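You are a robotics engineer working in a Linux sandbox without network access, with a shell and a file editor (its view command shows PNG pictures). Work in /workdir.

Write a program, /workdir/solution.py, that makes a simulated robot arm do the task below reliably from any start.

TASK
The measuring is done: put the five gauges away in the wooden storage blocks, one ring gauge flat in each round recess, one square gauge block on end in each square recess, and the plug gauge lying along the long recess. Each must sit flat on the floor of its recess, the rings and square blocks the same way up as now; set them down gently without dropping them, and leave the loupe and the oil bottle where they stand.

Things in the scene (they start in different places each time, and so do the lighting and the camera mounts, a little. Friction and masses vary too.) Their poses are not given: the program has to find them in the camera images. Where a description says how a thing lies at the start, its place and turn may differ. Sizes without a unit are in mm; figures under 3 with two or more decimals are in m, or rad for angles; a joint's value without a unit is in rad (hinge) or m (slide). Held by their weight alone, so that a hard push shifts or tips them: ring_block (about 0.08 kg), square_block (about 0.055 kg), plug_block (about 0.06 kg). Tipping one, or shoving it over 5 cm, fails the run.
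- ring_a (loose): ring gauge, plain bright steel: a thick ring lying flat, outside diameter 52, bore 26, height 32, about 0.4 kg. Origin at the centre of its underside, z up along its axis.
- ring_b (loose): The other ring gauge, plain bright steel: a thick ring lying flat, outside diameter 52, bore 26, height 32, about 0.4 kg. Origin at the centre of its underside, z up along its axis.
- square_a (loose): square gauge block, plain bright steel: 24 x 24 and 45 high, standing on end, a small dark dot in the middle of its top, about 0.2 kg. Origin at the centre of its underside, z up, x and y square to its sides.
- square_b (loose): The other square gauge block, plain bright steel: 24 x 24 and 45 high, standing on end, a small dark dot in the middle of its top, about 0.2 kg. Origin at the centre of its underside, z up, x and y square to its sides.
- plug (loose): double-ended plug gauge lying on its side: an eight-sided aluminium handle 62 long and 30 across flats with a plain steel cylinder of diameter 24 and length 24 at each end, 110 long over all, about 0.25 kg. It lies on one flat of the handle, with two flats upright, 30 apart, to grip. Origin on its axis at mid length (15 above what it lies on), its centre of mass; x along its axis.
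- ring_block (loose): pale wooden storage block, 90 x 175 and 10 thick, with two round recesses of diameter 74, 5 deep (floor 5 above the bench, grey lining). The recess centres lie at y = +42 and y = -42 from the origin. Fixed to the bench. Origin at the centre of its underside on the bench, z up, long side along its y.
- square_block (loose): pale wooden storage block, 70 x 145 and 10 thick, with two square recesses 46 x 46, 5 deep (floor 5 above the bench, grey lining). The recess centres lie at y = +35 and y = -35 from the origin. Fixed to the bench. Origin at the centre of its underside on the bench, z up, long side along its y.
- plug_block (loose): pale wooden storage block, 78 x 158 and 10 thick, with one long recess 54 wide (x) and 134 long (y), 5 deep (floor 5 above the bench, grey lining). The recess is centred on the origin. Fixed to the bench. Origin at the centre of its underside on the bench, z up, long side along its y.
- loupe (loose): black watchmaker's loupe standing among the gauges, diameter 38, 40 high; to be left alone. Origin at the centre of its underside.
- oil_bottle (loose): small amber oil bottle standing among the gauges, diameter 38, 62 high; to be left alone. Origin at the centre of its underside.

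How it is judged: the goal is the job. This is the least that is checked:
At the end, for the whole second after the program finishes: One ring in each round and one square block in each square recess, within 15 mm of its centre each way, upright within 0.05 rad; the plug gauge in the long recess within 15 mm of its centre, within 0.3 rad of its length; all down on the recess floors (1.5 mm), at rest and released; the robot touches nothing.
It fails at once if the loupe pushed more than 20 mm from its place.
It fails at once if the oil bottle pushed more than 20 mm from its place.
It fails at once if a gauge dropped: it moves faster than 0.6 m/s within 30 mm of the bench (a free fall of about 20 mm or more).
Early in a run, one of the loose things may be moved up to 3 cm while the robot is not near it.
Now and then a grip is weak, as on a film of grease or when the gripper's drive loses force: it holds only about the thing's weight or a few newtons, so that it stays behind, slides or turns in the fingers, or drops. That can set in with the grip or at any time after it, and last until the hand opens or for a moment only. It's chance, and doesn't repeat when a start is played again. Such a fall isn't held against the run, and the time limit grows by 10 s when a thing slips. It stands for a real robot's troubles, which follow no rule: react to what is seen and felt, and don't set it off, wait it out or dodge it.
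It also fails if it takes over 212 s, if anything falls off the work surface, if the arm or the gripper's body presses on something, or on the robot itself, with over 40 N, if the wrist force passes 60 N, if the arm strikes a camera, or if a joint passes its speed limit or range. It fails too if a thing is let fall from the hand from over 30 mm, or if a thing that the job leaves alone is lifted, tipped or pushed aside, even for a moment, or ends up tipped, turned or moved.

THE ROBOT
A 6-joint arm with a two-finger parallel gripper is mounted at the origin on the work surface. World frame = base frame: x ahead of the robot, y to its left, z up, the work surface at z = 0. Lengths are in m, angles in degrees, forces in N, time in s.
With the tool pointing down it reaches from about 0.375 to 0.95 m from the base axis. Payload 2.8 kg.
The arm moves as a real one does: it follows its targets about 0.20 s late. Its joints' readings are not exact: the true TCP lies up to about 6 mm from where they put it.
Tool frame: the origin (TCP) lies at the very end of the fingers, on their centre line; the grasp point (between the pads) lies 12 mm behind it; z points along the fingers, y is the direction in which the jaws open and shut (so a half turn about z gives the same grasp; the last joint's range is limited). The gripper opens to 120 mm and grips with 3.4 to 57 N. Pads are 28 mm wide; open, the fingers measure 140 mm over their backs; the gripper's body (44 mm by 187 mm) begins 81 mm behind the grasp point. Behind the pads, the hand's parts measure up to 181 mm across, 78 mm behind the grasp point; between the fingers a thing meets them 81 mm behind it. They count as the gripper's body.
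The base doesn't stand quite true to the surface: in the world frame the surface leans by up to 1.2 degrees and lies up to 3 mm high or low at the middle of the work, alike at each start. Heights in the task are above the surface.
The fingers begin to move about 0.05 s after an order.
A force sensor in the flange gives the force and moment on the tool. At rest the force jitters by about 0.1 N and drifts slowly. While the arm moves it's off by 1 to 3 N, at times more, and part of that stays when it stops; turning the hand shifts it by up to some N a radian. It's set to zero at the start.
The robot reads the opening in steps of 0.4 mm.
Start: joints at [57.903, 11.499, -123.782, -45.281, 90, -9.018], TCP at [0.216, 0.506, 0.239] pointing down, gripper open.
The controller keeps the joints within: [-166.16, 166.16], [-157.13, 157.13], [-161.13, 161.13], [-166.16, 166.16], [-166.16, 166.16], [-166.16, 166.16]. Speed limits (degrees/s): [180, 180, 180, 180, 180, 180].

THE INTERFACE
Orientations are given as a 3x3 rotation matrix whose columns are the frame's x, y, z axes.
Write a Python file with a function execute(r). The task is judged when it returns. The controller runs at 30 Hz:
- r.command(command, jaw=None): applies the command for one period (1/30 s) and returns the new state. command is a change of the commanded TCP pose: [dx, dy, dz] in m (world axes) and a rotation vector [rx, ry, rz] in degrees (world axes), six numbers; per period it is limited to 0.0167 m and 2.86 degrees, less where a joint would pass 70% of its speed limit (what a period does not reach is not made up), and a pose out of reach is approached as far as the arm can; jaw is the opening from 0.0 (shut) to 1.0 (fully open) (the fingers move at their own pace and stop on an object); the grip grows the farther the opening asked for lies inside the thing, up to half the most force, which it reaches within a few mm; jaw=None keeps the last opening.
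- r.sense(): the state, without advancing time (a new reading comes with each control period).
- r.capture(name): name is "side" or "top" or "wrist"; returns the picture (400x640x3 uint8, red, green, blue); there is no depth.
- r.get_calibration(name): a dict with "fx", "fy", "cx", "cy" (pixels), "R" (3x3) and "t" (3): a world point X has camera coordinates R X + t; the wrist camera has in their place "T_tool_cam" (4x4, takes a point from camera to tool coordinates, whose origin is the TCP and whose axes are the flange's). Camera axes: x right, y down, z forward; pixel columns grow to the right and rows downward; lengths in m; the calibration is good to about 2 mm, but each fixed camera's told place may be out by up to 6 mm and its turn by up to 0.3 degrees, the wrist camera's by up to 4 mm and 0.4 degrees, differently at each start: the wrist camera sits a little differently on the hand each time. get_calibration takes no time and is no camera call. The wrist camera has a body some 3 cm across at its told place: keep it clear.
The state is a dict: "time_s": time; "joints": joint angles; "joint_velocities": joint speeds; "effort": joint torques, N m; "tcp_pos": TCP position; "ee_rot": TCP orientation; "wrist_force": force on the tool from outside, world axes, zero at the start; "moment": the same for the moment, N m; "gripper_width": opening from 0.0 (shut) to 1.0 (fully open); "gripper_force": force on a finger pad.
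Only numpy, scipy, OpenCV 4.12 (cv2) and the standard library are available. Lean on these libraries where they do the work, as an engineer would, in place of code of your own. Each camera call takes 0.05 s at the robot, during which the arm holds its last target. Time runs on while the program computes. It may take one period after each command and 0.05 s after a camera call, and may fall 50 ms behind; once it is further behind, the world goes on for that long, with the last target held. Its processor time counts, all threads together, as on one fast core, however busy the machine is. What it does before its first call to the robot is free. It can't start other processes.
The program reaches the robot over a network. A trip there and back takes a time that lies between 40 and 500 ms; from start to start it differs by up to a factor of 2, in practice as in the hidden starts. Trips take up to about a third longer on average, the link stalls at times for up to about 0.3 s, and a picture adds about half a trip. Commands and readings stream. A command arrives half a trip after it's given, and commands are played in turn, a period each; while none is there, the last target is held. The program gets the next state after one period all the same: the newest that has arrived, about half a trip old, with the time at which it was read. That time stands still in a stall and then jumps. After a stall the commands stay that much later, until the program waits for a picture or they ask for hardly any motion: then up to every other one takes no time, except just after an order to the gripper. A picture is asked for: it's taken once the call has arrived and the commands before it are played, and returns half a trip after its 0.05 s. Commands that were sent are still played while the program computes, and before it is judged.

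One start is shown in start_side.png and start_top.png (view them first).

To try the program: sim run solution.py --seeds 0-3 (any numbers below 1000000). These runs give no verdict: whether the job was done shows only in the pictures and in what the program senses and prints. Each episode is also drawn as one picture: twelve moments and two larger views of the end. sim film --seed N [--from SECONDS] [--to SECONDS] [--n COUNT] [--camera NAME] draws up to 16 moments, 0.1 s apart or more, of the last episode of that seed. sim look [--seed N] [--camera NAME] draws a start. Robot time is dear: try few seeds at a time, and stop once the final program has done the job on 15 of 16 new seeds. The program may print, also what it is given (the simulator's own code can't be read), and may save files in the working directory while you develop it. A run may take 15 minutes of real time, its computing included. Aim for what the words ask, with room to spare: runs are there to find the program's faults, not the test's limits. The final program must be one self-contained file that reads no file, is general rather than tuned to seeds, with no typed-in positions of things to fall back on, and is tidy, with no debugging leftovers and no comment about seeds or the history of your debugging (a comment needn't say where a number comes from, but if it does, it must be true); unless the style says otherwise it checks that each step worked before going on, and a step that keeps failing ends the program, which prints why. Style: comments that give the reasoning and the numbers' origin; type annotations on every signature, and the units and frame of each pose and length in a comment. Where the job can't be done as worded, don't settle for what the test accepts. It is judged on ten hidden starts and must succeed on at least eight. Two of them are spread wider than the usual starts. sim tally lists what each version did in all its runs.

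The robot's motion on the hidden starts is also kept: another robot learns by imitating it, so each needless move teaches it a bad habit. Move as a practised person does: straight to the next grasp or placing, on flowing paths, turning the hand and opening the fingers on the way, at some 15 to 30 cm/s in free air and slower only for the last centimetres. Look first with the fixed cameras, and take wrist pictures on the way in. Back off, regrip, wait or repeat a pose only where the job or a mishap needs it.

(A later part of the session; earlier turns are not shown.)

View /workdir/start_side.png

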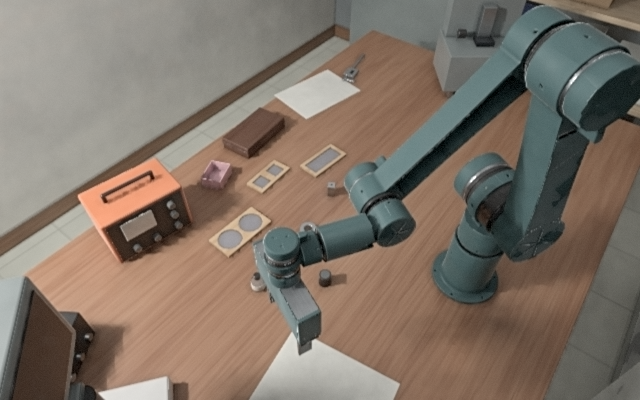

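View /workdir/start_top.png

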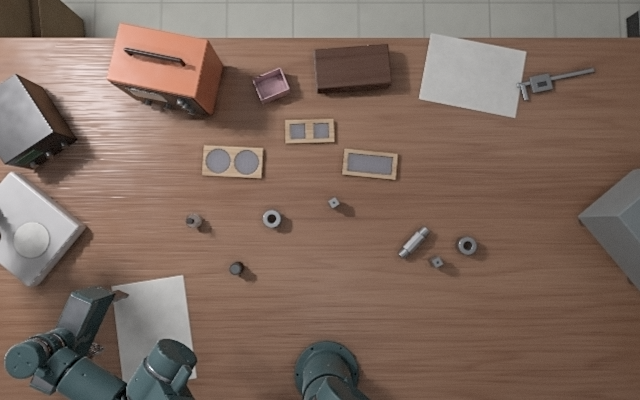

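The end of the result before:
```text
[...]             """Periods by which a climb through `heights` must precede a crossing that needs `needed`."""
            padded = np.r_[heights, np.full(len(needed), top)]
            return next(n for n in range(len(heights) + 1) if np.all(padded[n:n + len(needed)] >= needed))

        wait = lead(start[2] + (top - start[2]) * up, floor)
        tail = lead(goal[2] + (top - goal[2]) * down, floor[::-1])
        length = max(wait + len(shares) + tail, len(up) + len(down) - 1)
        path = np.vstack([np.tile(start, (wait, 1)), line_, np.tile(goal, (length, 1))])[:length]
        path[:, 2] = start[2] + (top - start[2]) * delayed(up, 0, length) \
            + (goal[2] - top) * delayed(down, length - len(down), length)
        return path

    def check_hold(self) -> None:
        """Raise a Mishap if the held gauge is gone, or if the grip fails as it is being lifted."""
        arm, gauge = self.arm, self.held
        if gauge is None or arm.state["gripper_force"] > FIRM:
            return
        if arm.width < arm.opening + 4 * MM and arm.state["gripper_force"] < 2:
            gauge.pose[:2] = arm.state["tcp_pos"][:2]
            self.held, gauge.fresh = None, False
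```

```bash
cd /workdir && cat -n solution.py | sed -n 1,560p
```

```bash
cd /workdir && cat -n solution.py | sed -n 561,900p
```

```bash
cd /workdir && cat -n solution.py | sed -n 901,1300p; cat ed.py; sim tally
```

```text
     1	"""Put five steel gauges away in their storage blocks.
     2	
     3	The top camera finds everything once. On the way in to each grasp and each recess the wrist camera
     4	fits the known outlines, which also gives the height of the bench there; over a recess it sees the
     5	held gauge and the block in the same picture, so the errors of arm and camera cancel. Gauges are set
     6	down by feel.
     7	
     8	Units are m, rad, N and s unless stated. "World" is the base frame as the joint readings give it.
     9	A "pose" is (x, y, z, yaw) of a thing's own frame in the world; that frame has its origin in the
    10	middle of the thing's underside, z up. The hand's yaw is the heading of the tool x axis.
    11	"""
    12	from __future__ import annotations
    13	
    14	import functools
    15	import itertools
    16	from dataclasses import dataclass
    17	from typing import Any, Callable
    18	
    19	import cv2
    20	import numpy as np
    21	from scipy.optimize import least_squares
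    22	from scipy.signal.windows import tukey
    23	from scipy.spatial.transform import Rotation
    24	
    25	cv2.setNumThreads(1)  # all threads' time is charged, so more of them gain nothing
    26	
    27	Array = np.ndarray
    28	MM = 1e-3
    29	UP = np.array([0.0, 0.0, 1.0])
    30	
    31	
    32	class GiveUp(Exception):
    33	    """The job cannot go on; the message says why."""
    34	
    35	
    36	class Mishap(Exception):
    37	    """A step did not work and may be tried again."""
    38	
    39	
    40	class WeakGrip(Mishap):
    41	    """The grip failed while the gauge could still be put straight back."""
    42	
    43	
    44	def turn(yaw: float) -> Array:
    45	    """Rotation matrix of `yaw` (rad) about z."""
    46	    c, s = np.cos(yaw), np.sin(yaw)
    47	    return np.array([[c, -s, 0.0], [s, c, 0.0], [0.0, 0.0, 1.0]])
    48	
    49	
    50	def to_world(pose: Array, points: Array) -> Array:
    51	    """Points (N x 3, m) from a thing's frame to the world."""
    52	    return points @ turn(pose[3]).T + pose[:3]
    53	
    54	
    55	def wrap(angle: Any, period: float = 2 * np.pi) -> Any:
    56	    """The equivalent of `angle` (rad) that lies nearest to zero."""
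    57	    return (angle + period / 2) % period - period / 2
    58	
    59	
    60	# ---------------------------------------------------------------------------------------------
    61	# Shapes. Arguments are in mm in the thing's own frame; what comes back is in m.
    62	# An edge row is (point, unit tangent, depth of the wall below it); a probe row is (point, weight).
    63	# ---------------------------------------------------------------------------------------------
    64	
    65	def line(*corners: tuple[float, float, float], wall: float = 0.0) -> Array:
    66	    """Edge rows every 3 mm along a polyline."""
    67	    rows = []
    68	    for a, b in itertools.pairwise(np.array(corners, float)):
    69	        length = np.linalg.norm(b - a)
    70	        count = max(2, round(length / 3))
    71	        rows += [[*(a + (b - a) * (i + 0.5) / count) * MM, *(b - a) / length, wall * MM]
    72	                 for i in range(count)]
    73	    return np.array(rows)
    74	
    75	
    76	def box(size_x: float, size_y: float, z: float, y: float = 0.0, wall: float = 0.0) -> Array:
    77	    """Edge rows of a level rectangle centred on (0, y), anticlockwise."""
    78	    signs = [(1, 1), (-1, 1), (-1, -1), (1, -1), (1, 1)]
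    79	    return line(*[(i * size_x / 2, y + j * size_y / 2, z) for i, j in signs], wall=wall)
    80	
    81	
    82	def circle(diameter: float, z: float, y: float = 0.0, wall: float = 0.0) -> Array:
    83	    """Edge rows of a level circle centred on (0, y), anticlockwise."""
    84	    a = np.linspace(0, 2 * np.pi, max(8, round(diameter)), endpoint=False)
    85	    c, s, one = np.cos(a), np.sin(a), np.ones_like(a)
    86	    return np.c_[np.c_[diameter / 2 * c, y + diameter / 2 * s, z * one] * MM, -s, c, 0 * a, wall * MM * one]
    87	
    88	
    89	def probes(weight: float, *paths: Array) -> Array:
    90	    """Probe rows along `paths` (edge rows) that share `weight` between them."""
    91	    points = np.vstack(paths)[:, :3]
    92	    return np.c_[points, np.full(len(points), weight / len(points))]
    93	
    94	
    95	@dataclass(frozen=True, eq=False)
    96	class Kind:
    97	    """What one sort of thing looks like and the room it takes; m, in its own frame."""
    98	    name: str
    99	    height: float
   100	    period: float                # rad after which it looks the same; 0 if round
   101	    edges: Array                 # edge rows
   102	    grey: Array                  # probes: positive where it is grey, negative where wood shows
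   103	    light: Array                 # probes: positive where it is brighter, negative where darker
   104	    discs: Array                 # rows (x, y, radius) that cover its footprint
   105	    patch: tuple[float, float]   # length and breadth of its grey patch from above (of a block, one recess)
   106	    width: float = 0.0           # between the pads, when gripped across its y axis
   107	    grip_z: float = 0.0          # height of the fingertips above its underside, when gripped
   108	    seats: tuple[float, ...] = ()  # y of a block's recess centres
   109	
   110	
   111	NO_PROBES = np.zeros((0, 4))
   112	FLOOR = 5 * MM  # recess floors above the bench
   113	
   114	
   115	def block_kind(name: str, size_x: float, size_y: float, seats: tuple[float, ...], patch: tuple[float, float],
   116	               recess: Callable[[float, float, float], Array]) -> Kind:
   117	    """A storage block (mm); `recess(grow, y, wall)` outlines a recess, `grow` mm oversize."""
   118	    grid = itertools.product(np.linspace(10 - size_x / 2, size_x / 2 - 10, 5),
   119	                             np.linspace(10 - size_y / 2, size_y / 2 - 10, 9))
   120	    rim = box(size_x - 8, size_y - 8, 10)
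   121	    return Kind(name, 10 * MM, np.pi,
   122	                np.vstack([box(size_x, size_y, 10)] + [recess(0, y, 5) for y in seats]),
   123	                np.vstack([probes(1, *[recess(-10, y, 0) for y in seats]),
   124	                           probes(-1, *[recess(12, y, 0) for y in seats])]),
   125	                np.vstack([probes(1, rim), probes(-1, box(size_x + 10, size_y + 10, 10))]),
   126	                np.array([(x, y, 12) for x, y in grid]) * MM, (patch[0] * MM, patch[1] * MM),
   127	                seats=tuple(y * MM for y in seats))
   128	
   129	
   130	def plug_edges() -> Array:
   131	    """The plug's edges that show from above. 6.2 mm is half a flat of a 30 mm octagon."""
   132	    arc = np.linspace(0.35, np.pi - 0.35, 5)
   133	    rows = []
   134	    for s in (-1, 1):
   135	        rows += [line((-31, s * 6.2, 30), (31, s * 6.2, 30)), line((-31, s * 15, 21.2), (31, s * 15, 21.2)),
   136	                 line((s * 34, -12, 15), (s * 54, -12, 15)), line((s * 34, 12, 15), (s * 54, 12, 15))]
   137	        # The short cross edges count twice: they alone fix it lengthwise.
   138	        rows += 2 * [line(*[(s * 30.7, y, z) for y, z in ((-15, 21.2), (-6.2, 30), (6.2, 30), (15, 21.2))]),
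   139	                     line(*[(s * 54.5, 12 * np.cos(a), 15 + 12 * np.sin(a)) for a in arc])]
   140	    return np.vstack(rows)
   141	
   142	
   143	# Sizes are the task's, except these, which were fitted to wrist pictures: the gauges' chamfered
   144	# faces, the square's dot, the loupe's eyepiece, and the bottle's cap and label. Fingertip
   145	# heights put the centre of mass between the pads and keep the tips above the 5 mm rim of a recess.
   146	RING = Kind("ring", 32 * MM, 0.0, np.vstack([circle(49.6, 32), circle(26.2, 32)]),
   147	            np.vstack([probes(1, circle(39, 32)), probes(-0.7, circle(66, 32)), probes(-0.3, circle(12, 32))]),
   148	            np.vstack([probes(0.5, circle(39, 32)), probes(-0.5, circle(14, 32))]),
   149	            np.array([[0, 0, 26]]) * MM, (52 * MM, 52 * MM), width=52 * MM, grip_z=12 * MM)
   150	SQUARE = Kind("square", 45 * MM, np.pi / 2, np.vstack([box(23, 23, 45), circle(8, 45)]),
   151	              np.vstack([probes(1, box(14, 14, 45)), probes(-1, box(36, 36, 45))]),
   152	              np.vstack([probes(1, circle(15, 45)), probes(-1, circle(2, 45))]),
   153	              np.array([[0, 0, 17]]) * MM, (24 * MM, 24 * MM), width=24 * MM, grip_z=16 * MM)
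   154	PLUG = Kind("plug", 30 * MM, np.pi, plug_edges(),
   155	            np.vstack([probes(1, box(98, 8, 27)), probes(-0.7, box(100, 44, 20)),
   156	                       probes(-0.3, line((-63, -8, 20), (-63, 8, 20)), line((63, -8, 20), (63, 8, 20)))]),
   157	            NO_PROBES, np.array([[x, 0, 16] for x in np.linspace(-42, 42, 7)]) * MM,
   158	            (110 * MM, 30 * MM), width=30 * MM, grip_z=11 * MM)
   159	FALLEN = Kind("fallen square", 24 * MM, np.pi, box(44, 23, 24),
   160	              np.vstack([probes(1, box(35, 14, 24)), probes(-1, box(57, 36, 24))]), NO_PROBES,
   161	              np.array([[-11, 0, 17], [11, 0, 17]]) * MM, (45 * MM, 24 * MM), width=24 * MM, grip_z=7 * MM)
   162	LOUPE = Kind("loupe", 40 * MM, 0.0, circle(33, 40),
   163	             np.vstack([probes(1, circle(14, 40)), probes(-1, circle(52, 40))]),
   164	             np.vstack([probes(0.5, circle(12, 40)), probes(-0.5, circle(33, 40))]),
   165	             np.array([[0, 0, 19]]) * MM, (28 * MM, 28 * MM))
   166	BOTTLE = Kind("oil bottle", 62 * MM, 0.0, np.vstack([circle(18, 62), circle(38, 31)]),
   167	              np.vstack([probes(1, circle(8, 62), circle(26, 31)), probes(-1, circle(58, 31))]),
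   168	              NO_PROBES, np.array([[0, 0, 19]]) * MM, (31 * MM, 27 * MM))
   169	HOME = {
   170	    RING: block_kind("ring block", 90, 175, (-42, 42), (70, 70), lambda g, y, w: circle(74 + g, 10, y, w)),
   171	    SQUARE: block_kind("square block", 70, 145, (-35, 35), (46, 46), lambda g, y, w: box(46 + g, 46 + g, 10, y, w)),
   172	    PLUG: block_kind("plug block", 78, 158, (0,), (134, 54), lambda g, y, w: box(54 + g, 134 + g, 10, y, w)),
   173	}
   174	
   175	
   176	def fingers(opening: float) -> Kind:
   177	    """The fingers' outline as the wrist camera sees it at `opening` (m): origin at the TCP, z up the hand.
   178	
   179	    The sizes were fitted to wrist pictures from ten starts.
   180	    """
   181	    half, rows = opening / 2 / MM, []
   182	    for s in (-1, 1):
   183	        pad, back = s * (half + 0.7), s * (half + 9)
   184	        rows += [line((13.5, back, 1), (13.5, back + s * 2.5, 60)), line((-13, pad, 3), (-13, pad, 36))]
   185	        rows += 2 * [line((13.5, s * (half + 3), 0), (13.5, back - s * 0.5, 0)), line((11, pad, 0), (-11, pad, 0))]
   186	    return Kind("fingers", 0.0, np.pi, np.vstack(rows), NO_PROBES, NO_PROBES,
   187	                np.array([[0, half + 25, 20]]) * MM, (0.0, 0.0))
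   188	
   189	
   190	# ---------------------------------------------------------------------------------------------
   191	# Vision
   192	# ---------------------------------------------------------------------------------------------
   193	
   194	@dataclass
   195	class Fit:
   196	    """An outline fitted to a picture."""
   197	    pose: Array      # world
   198	    z_sigma: float   # m, how well the picture alone gives the height
   199	    support: float   # share of the visible outline that lies on an edge in the picture
   200	    seen: float      # share of the outline that is not hidden
   201	    score: float = 0.0  # of the search that led to it
   202	
   203	
   204	class View:
   205	    """One picture, with the camera (x_camera = rot @ x_world + shift, m) that took it."""
   206	
   207	    def __init__(self, image: Array, lens: dict[str, Any], rot: Array, shift: Array) -> None:
   208	        self.matrix = np.array([[lens["fx"], 0, lens["cx"]], [0, lens["fy"], lens["cy"]], [0, 0, 1]]) \
   209	            @ np.c_[rot, shift]
   210	        self.eye = -rot.T @ shift
   211	        self.focal = lens["fx"]
   212	        rgb = cv2.GaussianBlur(image.astype(np.float32), (0, 0), 0.6) + 4
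   213	        self.light = cv2.cvtColor(rgb, cv2.COLOR_RGB2GRAY)
   214	        self.warmth = rgb[..., 0] - rgb[..., 2]
   215	        # Greyness is 0 on the wood, in light or shadow, and 1 on anything colourless. The wood's own
   216	        # tint is taken locally, because glare washes it out.
   217	        tint = self.warmth / (rgb[..., 0] + rgb[..., 2])
   218	        small = cv2.resize(tint, None, fx=0.125, fy=0.125, interpolation=cv2.INTER_AREA)
   219	        typical = np.percentile(small, 70)
   220	        small = np.where(small > 0.5 * typical, small, typical)
   221	        wood = cv2.medianBlur(np.clip(small * 600, 1, 255).astype(np.uint8), 11).astype(np.float32) / 600
   222	        self.grey = np.minimum(np.abs(1 - tint / cv2.resize(wood, tint.shape[::-1])), 1.1)
   223	        self.clear = np.zeros(tint.shape, np.float32)  # 1 where nothing known blocks the view
   224	        self.clear[3:-3, 3:-3] = 1
   225	
   226	    def project(self, points: Array) -> Array:
   227	        """Pixels (N x 2) of world points (N x 3, m)."""
   228	        h = points @ self.matrix[:, :3].T + self.matrix[:, 3]
   229	        return h[:, :2] / h[:, 2:]
   230	
   231	    def pixel_size(self, z: float) -> float:
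   232	        """Roughly what one pixel covers (m) at world height `z`."""
   233	        return float(self.eye[2] - z) / self.focal
   234	
   235	    def hide(self, points: Array) -> None:
   236	        """Ignore what lies behind the convex body with these world corners (N x 3, m)."""
   237	        cv2.fillConvexPoly(self.clear, cv2.convexHull(self.project(points).round().astype(np.int32)), 0)
   238	
   239	    @staticmethod
   240	    def sample(layer: Array, pixels: Array) -> Array:
   241	        """Values of an image layer at `pixels` (A x B x 2); 0 outside the picture."""
   242	        return cv2.remap(layer, pixels.astype(np.float32), None, cv2.INTER_LINEAR)
   243	
   244	    def read(self, layer: Array, pose: Array, rows: Array) -> Array:
   245	        """Values of an image layer at the points of `rows` (edges or probes) of a thing at the world `pose`."""
   246	        return self.sample(layer, self.project(to_world(pose, rows[:, :3]))[None])[0]
   247	
   248	    def shows_dot(self, pose: Array) -> bool:
   249	        """Whether a square standing at the world `pose` has its dot on top."""
   250	        return bool(np.log(self.read(self.light, pose, SQUARE.light) + 1) @ SQUARE.light[:, 3] > 0.12)
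   251	
   252	    def blobs(self, z: float) -> Array:
   253	        """Rows (x, y, length, breadth, heading) of the grey patches, taken to lie at height `z` (world).
   254	
   255	        Several thresholds are tried: the amber bottle is only half grey, and close neighbours run
   256	        together at the lowest.
   257	        """
   258	        to_plane = np.linalg.inv(self.matrix @ np.array([[1, 0, 0], [0, 1, 0], [0, 0, z], [0, 0, 1]]))
< truncated lines 259-316 >
...*spots[at], guess[2], yaw]), float(score[at])
   317	        return best, best_score
   318	
   319	    def fit(self, kind: Kind, start: Array, z_sigma: float) -> Fit:
   320	        """Pull the outline onto the picture's edges; start[2] is trusted to `z_sigma` (m)."""
   321	        points, tangents = kind.edges[:, :3].copy(), kind.edges[:, 3:6]
   322	        # Where a recess wall faces the camera, the colour changes at its foot and not at the rim.
   323	        facing = np.sum(np.cross(UP, tangents) @ turn(start[3]).T * (self.eye - to_world(start, points)), 1) > 0
   324	        points[facing, 2] -= kind.edges[facing, 6]
   325	        pose = start.copy()
   326	        for span in (4.0, 3.0, 2.5):  # pixels searched on either side of the outline
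   327	            pixels = self.project(to_world(pose, points))
   328	            along = self.project(to_world(pose, points + tangents * MM)) - pixels
   329	            along /= np.linalg.norm(along, axis=1, keepdims=True)
   330	            across = along[:, ::-1] * [1, -1]
   331	            steps = np.arange(-span - 0.5, span + 0.6, 0.25)
   332	            scan = pixels[:, None] + steps[:, None] * across[:, None]
   333	            light, warmth = (sum(self.sample(layer, scan + k * along[:, None]) for k in (-1, 0, 1))
   334	                             for layer in (self.light, self.warmth))
   335	            strength = np.hypot(light[:, 4:] - light[:, :-4], 2 * (warmth[:, 4:] - warmth[:, :-4])) \
   336	                / (light.mean(1, keepdims=True) + 1)
   337	            steps = steps[2:-2]
   338	            peak = np.argmax(strength * np.exp(-0.25 * (steps / span) ** 2), axis=1)
   339	            visible = self.sample(self.clear, scan).min(1) > 0.9
   340	            # An edge is a step of 5% a pixel or more (the grain stays below that) inside the scan.
   341	            found = visible & (strength.max(1) > 0.05) & (peak > 0) & (peak < len(steps) - 1)
   342	            if found.sum() < 10:
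   343	                return Fit(start, np.inf, 0.0, float(visible.mean()))
   344	            targets = (pixels + steps[peak, None] * across)[found]
   345	
   346	            def misses(p: Array) -> Array:
   347	                """Distances to the edges in pixels, then weak pulls towards the start."""
   348	                turned = p if kind.period else np.r_[p[:3], start[3]]  # turning a circle would pass for a change of size
   349	                miss = np.sum((self.project(to_world(turned, points[found])) - targets) * across[found], 1)
   350	                return np.r_[miss, 0.1 * (p - start) / [0.02, 0.02, np.inf, 0.2], 0.5 * (p[2] - start[2]) / z_sigma]
   351	
   352	            result = least_squares(misses, pose, loss="soft_l1", f_scale=0.5, x_scale=[MM, MM, MM, 0.02],
   353	                                   max_nfev=8, xtol=1e-4, ftol=1e-3)
   354	            pose = result.x
   355	        jac = result.jac[:-1]
   356	        spread = np.sqrt(np.linalg.inv(jac.T @ jac + np.eye(4))[2, 2])
   357	        on_edge = np.abs(result.fun[:found.sum()]) < 1.0
   358	        return Fit(pose, float(spread), float(on_edge.sum() / visible.sum()), float(visible.mean()))
   359	
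   360	
   361	def all_yaws(kind: Kind) -> Array:
   362	    """Yaws (rad) that cover every way `kind` can lie, finely enough for its length."""
   363	    return np.arange(0, kind.period, np.radians(15 if kind is SQUARE else 7.5)) if kind.period else np.zeros(1)
   364	
   365	
   366	def near_yaws(kind: Kind, yaw: float) -> Array:
   367	    """Yaws (rad) to try for a `kind` that was last seen at `yaw`."""
   368	    return all_yaws(kind) if kind.period < np.pi else yaw + np.radians([-15, -7.5, 0, 7.5, 15])
   369	
   370	
   371	def candidates(kind: Kind, blobs: Array) -> list[Array]:
   372	    """World poses within the arm's reach at which `blobs` (as View.blobs gives them) could be a `kind`."""
   373	    radius = np.hypot(blobs[:, 0], blobs[:, 1])
   374	    alike = blobs[(np.abs(blobs[:, 2:4] - kind.patch).max(1) < 14 * MM) & (radius > 0.3) & (radius < 0.95)]
   375	    if len(kind.seats) == 2:
   376	        spacing = kind.seats[1] - kind.seats[0]
   377	        spots = [(*(a + b) / 2, np.arctan2(*(b - a)[::-1])) for a, b in itertools.combinations(alike[:, :2], 2)
   378	                 if abs(np.linalg.norm(b - a) - spacing) < 8 * MM]
   379	    else:
   380	        spots = alike[:, [0, 1, 4]]
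   381	    poses: list[Array] = []
   382	    for x, y, heading in spots:
   383	        if all(np.hypot(x - p[0], y - p[1]) > 6 * MM for p in poses):
   384	            # A block's long side is its y axis.
   385	            poses.append(np.array([x, y, 0.0, heading - np.pi / 2 * bool(kind.seats)]))
   386	    return poses
   387	
   388	
   389	# ---------------------------------------------------------------------------------------------
   390	# Arm. A "hand pose" is (x, y, z, yaw, pitch): the TCP in the world, the heading of the tool x axis
   391	# (not wrapped, so that it tracks the last joint), and the lean about the jaw axis (0 = straight down).
   392	# ---------------------------------------------------------------------------------------------
   393	
   394	RATE = 30             # control periods a second
   395	FULL_OPEN = 120 * MM
   396	SPEED = 0.28          # m/s in free air
   397	ACCELERATION = 0.8    # m/s^2, peak
   398	LEAD = 0.09 * RATE    # periods; logged moves fit a delay of 0.15 s and then a first-order lag of 0.09 s
   399	TURN_SPEED = 1.25     # rad/s, below the controller's 1.5
   400	MIN_RADIUS = 0.39     # m from the base axis; pointing down, the arm reaches no nearer than 0.375
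   401	MAX_TWIST = np.radians(140)  # of the hand from the arm's heading; the last joint stops at 166 degrees
   402	FINGER_HALF_WIDTH, FINGER_THICKNESS = 14 * MM, 10 * MM
   403	
   404	
   405	def hand_rotation(hand: Array) -> Array:
   406	    """World orientation of the tool at a hand pose."""
   407	    return Rotation.from_euler("ZYX", [hand[3], hand[4], np.pi]).as_matrix()
   408	
   409	
   410	def ease(distance: float, speed: float = SPEED, acceleration: float = ACCELERATION) -> Array:
   411	    """Share of `distance` covered after each period, speeding up and slowing down along a cosine."""
   412	    distance = max(abs(distance), 1e-6)
   413	    ramp = min(np.pi * speed / (2 * acceleration), np.sqrt(np.pi * distance / (2 * acceleration)))
   414	    duration = max(distance / speed, ramp) + ramp
   415	    pace = tukey(int(duration * RATE) + 3, 2 * ramp / duration)[1:-1]
   416	    return np.cumsum(pace) / pace.sum()
   417	
   418	
   419	def delayed(shares: Array, start: int, length: int) -> Array:
   420	    """An `ease` profile that begins at period `start` of a move `length` periods long."""
   421	    return np.r_[np.zeros(start), shares, np.ones(length)][:length]
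   422	
   423	
   424	class Arm:
   425	    """Streams hand poses to the robot and keeps track of the commanded one."""
   426	
   427	    def __init__(self, robot: Any) -> None:
   428	        self.robot = robot
   429	        self.state = robot.sense()
   430	        self.pos, self.rot = np.array(self.state["tcp_pos"]), np.array(self.state["ee_rot"])  # as sent, world
   431	        joints = np.radians(self.state["joints"])
   432	        heading = np.arctan2(self.rot[1, 0], self.rot[0, 0])
   433	        twist = joints[0] - joints[5]
   434	        self.hand = np.r_[self.pos, twist + wrap(heading - twist), 0.0]
   435	        self.motion = np.zeros(5)  # change of the hand pose in the last period
   436	        self.opening = FULL_OPEN   # m, as last ordered
   437	        self.lens = robot.get_calibration("wrist")
   438	        self.mount = np.array(self.lens["T_tool_cam"])  # camera to tool
   439	        self.mount_checked = False
   440	
   441	    @property
   442	    def width(self) -> float:
   443	        """Measured opening (m)."""
   444	        return self.state["gripper_width"] * FULL_OPEN
   445	
   446	    def step(self, hand: Array, opening: float | None = None) -> None:
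   447	        """Command a hand pose, and an opening (m) if given, for one period.
   448	
   449	        The target runs ahead by the arm's lag, so that the arm keeps to the path and stops promptly.
   450	        """
   451	        self.motion, self.hand = hand - self.hand, hand.copy()
   452	        target = hand + LEAD * self.motion
   453	        rot = hand_rotation(target)
   454	        change = np.r_[target[:3] - self.pos, Rotation.from_matrix(rot @ self.rot.T).as_rotvec(degrees=True)]
   455	        self.pos, self.rot = target[:3], rot
   456	        self.state = self.robot.command(change, None if opening is None else opening / FULL_OPEN)
   457	        self.opening = self.opening if opening is None else opening
   458	
   459	    def hold(self, periods: int, opening: float | None = None) -> None:
   460	        """Keep the pose for some periods, ordering `opening` (m) in the first."""
   461	        for i in range(periods):
   462	            self.step(self.hand, None if i else opening)
   463	
   464	    def brake(self) -> None:
   465	        """Run out smoothly from a move that was cut short."""
   466	        motion = self.motion
   467	        for share in np.linspace(1, 0, 8)[1:]:
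   468	            self.step(self.hand + motion * share)
   469	
   470	    def hide(self, view: View, boxes: list[tuple]) -> View:
   471	        """Mask parts of the hand in `view`: boxes as (x, y, z) ranges in mm in the tool frame."""
   472	        for ranges in boxes:
   473	            view.hide(np.array(list(itertools.product(*ranges))) * MM @ self.rot.T + self.pos)
   474	        return view
   475	
   476	    def top_view(self) -> View:
   477	        """A picture from the top camera, with fingers, body and wrist masked out."""
   478	        lens = self.robot.get_calibration("top")
   479	        view = View(self.robot.capture("top"), lens, np.array(lens["R"]), np.array(lens["t"]))
   480	        return self.hide(view, [((-14, 14), (-70, 70), (0, -90)), ((-40, 40), (-95, 95), (-90, -330))])
   481	
   482	    def view_from(self, image: Array, tcp: Array, rot: Array) -> View:
   483	        """A wrist picture, placed by the TCP position (m) and tool orientation at which it was taken."""
   484	        to_camera = (rot @ self.mount[:3, :3]).T
   485	        return View(image, self.lens, to_camera, -to_camera @ (tcp + rot @ self.mount[:3, 3]))
   486	
   487	    def check_mount(self, image: Array) -> None:
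   488	        """The camera sits up to 4 mm off its told place; the open fingers in `image` show by how much."""
   489	        down, kind = hand_rotation(np.zeros(5)), fingers(self.width)
   490	        view = self.view_from(image, np.zeros(3), down)
   491	        fit = view.fit(kind, view.search(kind, np.zeros(4), 6 * MM, np.zeros(1))[0], 5 * MM)
   492	        if fit.support > 0.8 and np.linalg.norm(fit.pose[:3]) < 8 * MM:
   493	            self.mount[:3, 3] -= down.T @ fit.pose[:3]
   494	            self.mount_checked = True
   495	
   496	    def wrist_view(self) -> View:
   497	        """A wrist picture with the hand masked out, taken as the arm comes to rest."""
   498	        self.hold(7)  # the arm's delay
   499	        for _ in range(3):
   500	            image = self.robot.capture("wrist")
   501	            self.state = self.robot.sense()
   502	            if np.abs(self.state["joint_velocities"]).max() < 1.5:  # degrees/s
   503	                break
   504	        # At rest the reading is the target, so any motion the controller clipped is made up from here.
   505	        tcp, self.rot = np.array(self.state["tcp_pos"]), np.array(self.state["ee_rot"])
   506	        self.hand[:3] = self.pos = tcp
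   507	        if not self.mount_checked and self.width > 60 * MM:
   508	            self.check_mount(image)
   509	        half = self.width / 2 / MM
   510	        boxes = [((-22, 17), (-110, 110), (-93, -130))]  # body, then fingers and slides, a little oversize
   511	        for s in (-1, 1):
   512	            boxes += [((-17, 17), (s * (half - 1), s * (half + 14)), (2, -90)),
   513	                      ((-22, 22), (s * half, s * 110), (-90, -130))]
   514	        return self.hide(self.view_from(image, tcp, self.rot), boxes)
   515	
   516	
   517	# ---------------------------------------------------------------------------------------------
   518	# The scene
   519	# ---------------------------------------------------------------------------------------------
   520	
   521	@dataclass(eq=False)
   522	class Thing:
   523	    """A gauge, a block or a bystander, as last seen."""
   524	    kind: Kind
   525	    pose: Array                    # world
   526	    surveyed: Array | None = None  # world x, y by the top camera, until the wrist camera has seen it
   527	    rise: float = 0.0              # m, its underside above the bench
   528	    fresh: bool = False            # found in the latest wrist picture, or just put down
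   529	    missed: bool = False           # not found when its place was last in plain view
   530	    seat: int | None = None        # the recess that a gauge is stored in
   531	
   532	    def discs(self, grow: float = 0.0) -> Array:
   533	        """Rows (x, y, radius), world, that cover it with `grow` (m) to spare."""
   534	        return np.c_[to_world(self.pose, self.kind.discs * [1, 1, 0])[:, :2], self.kind.discs[:, 2] + grow]
   535	
   536	    def covers(self, xy: Array, grow: float) -> bool:
   537	        """Whether the world point `xy` is within `grow` (m) of its footprint."""
   538	        discs = self.discs(grow)
   539	        return bool(np.any(np.hypot(*(discs[:, :2] - xy[:2]).T) < discs[:, 2]))
   540	
   541	    def seat_pose(self, seat: int) -> Array:
   542	        """World pose of a gauge in the middle of this block's recess, its x along the block."""
   543	        return np.r_[to_world(self.pose, np.array([0, self.kind.seats[seat], FLOOR])), self.pose[3] + np.pi / 2]
   544	
   545	
   546	def gaps(hands: Array, half: tuple[float, float], thing: Thing) -> Array:
   547	    """Level distance (m) from `thing` to a rectangle of half sizes `half` (m, tool x, y) at each hand pose."""
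   548	    discs = thing.discs()
   549	    local = ((discs[:, 0] - hands[:, :1]) + 1j * (discs[:, 1] - hands[:, 1:2])) * np.exp(-1j * hands[:, 3:4])
   550	    outside = np.hypot(np.maximum(np.abs(local.real) - half[0], 0), np.maximum(np.abs(local.imag) - half[1], 0))
   551	    return (outside - discs[:, 2]).min(1)
   552	
   553	
   554	def finger_half(opening: float) -> tuple[float, float]:
   555	    """Half sizes (m, tool x, y) of the rectangle over the backs of the fingers at `opening` (m)."""
   556	    return FINGER_HALF_WIDTH, opening / 2 + FINGER_THICKNESS
   557	
   558	
   559	class Bench:
   560	    """The surface as a plane in the world, refined by every height that the wrist camera measures."""
```

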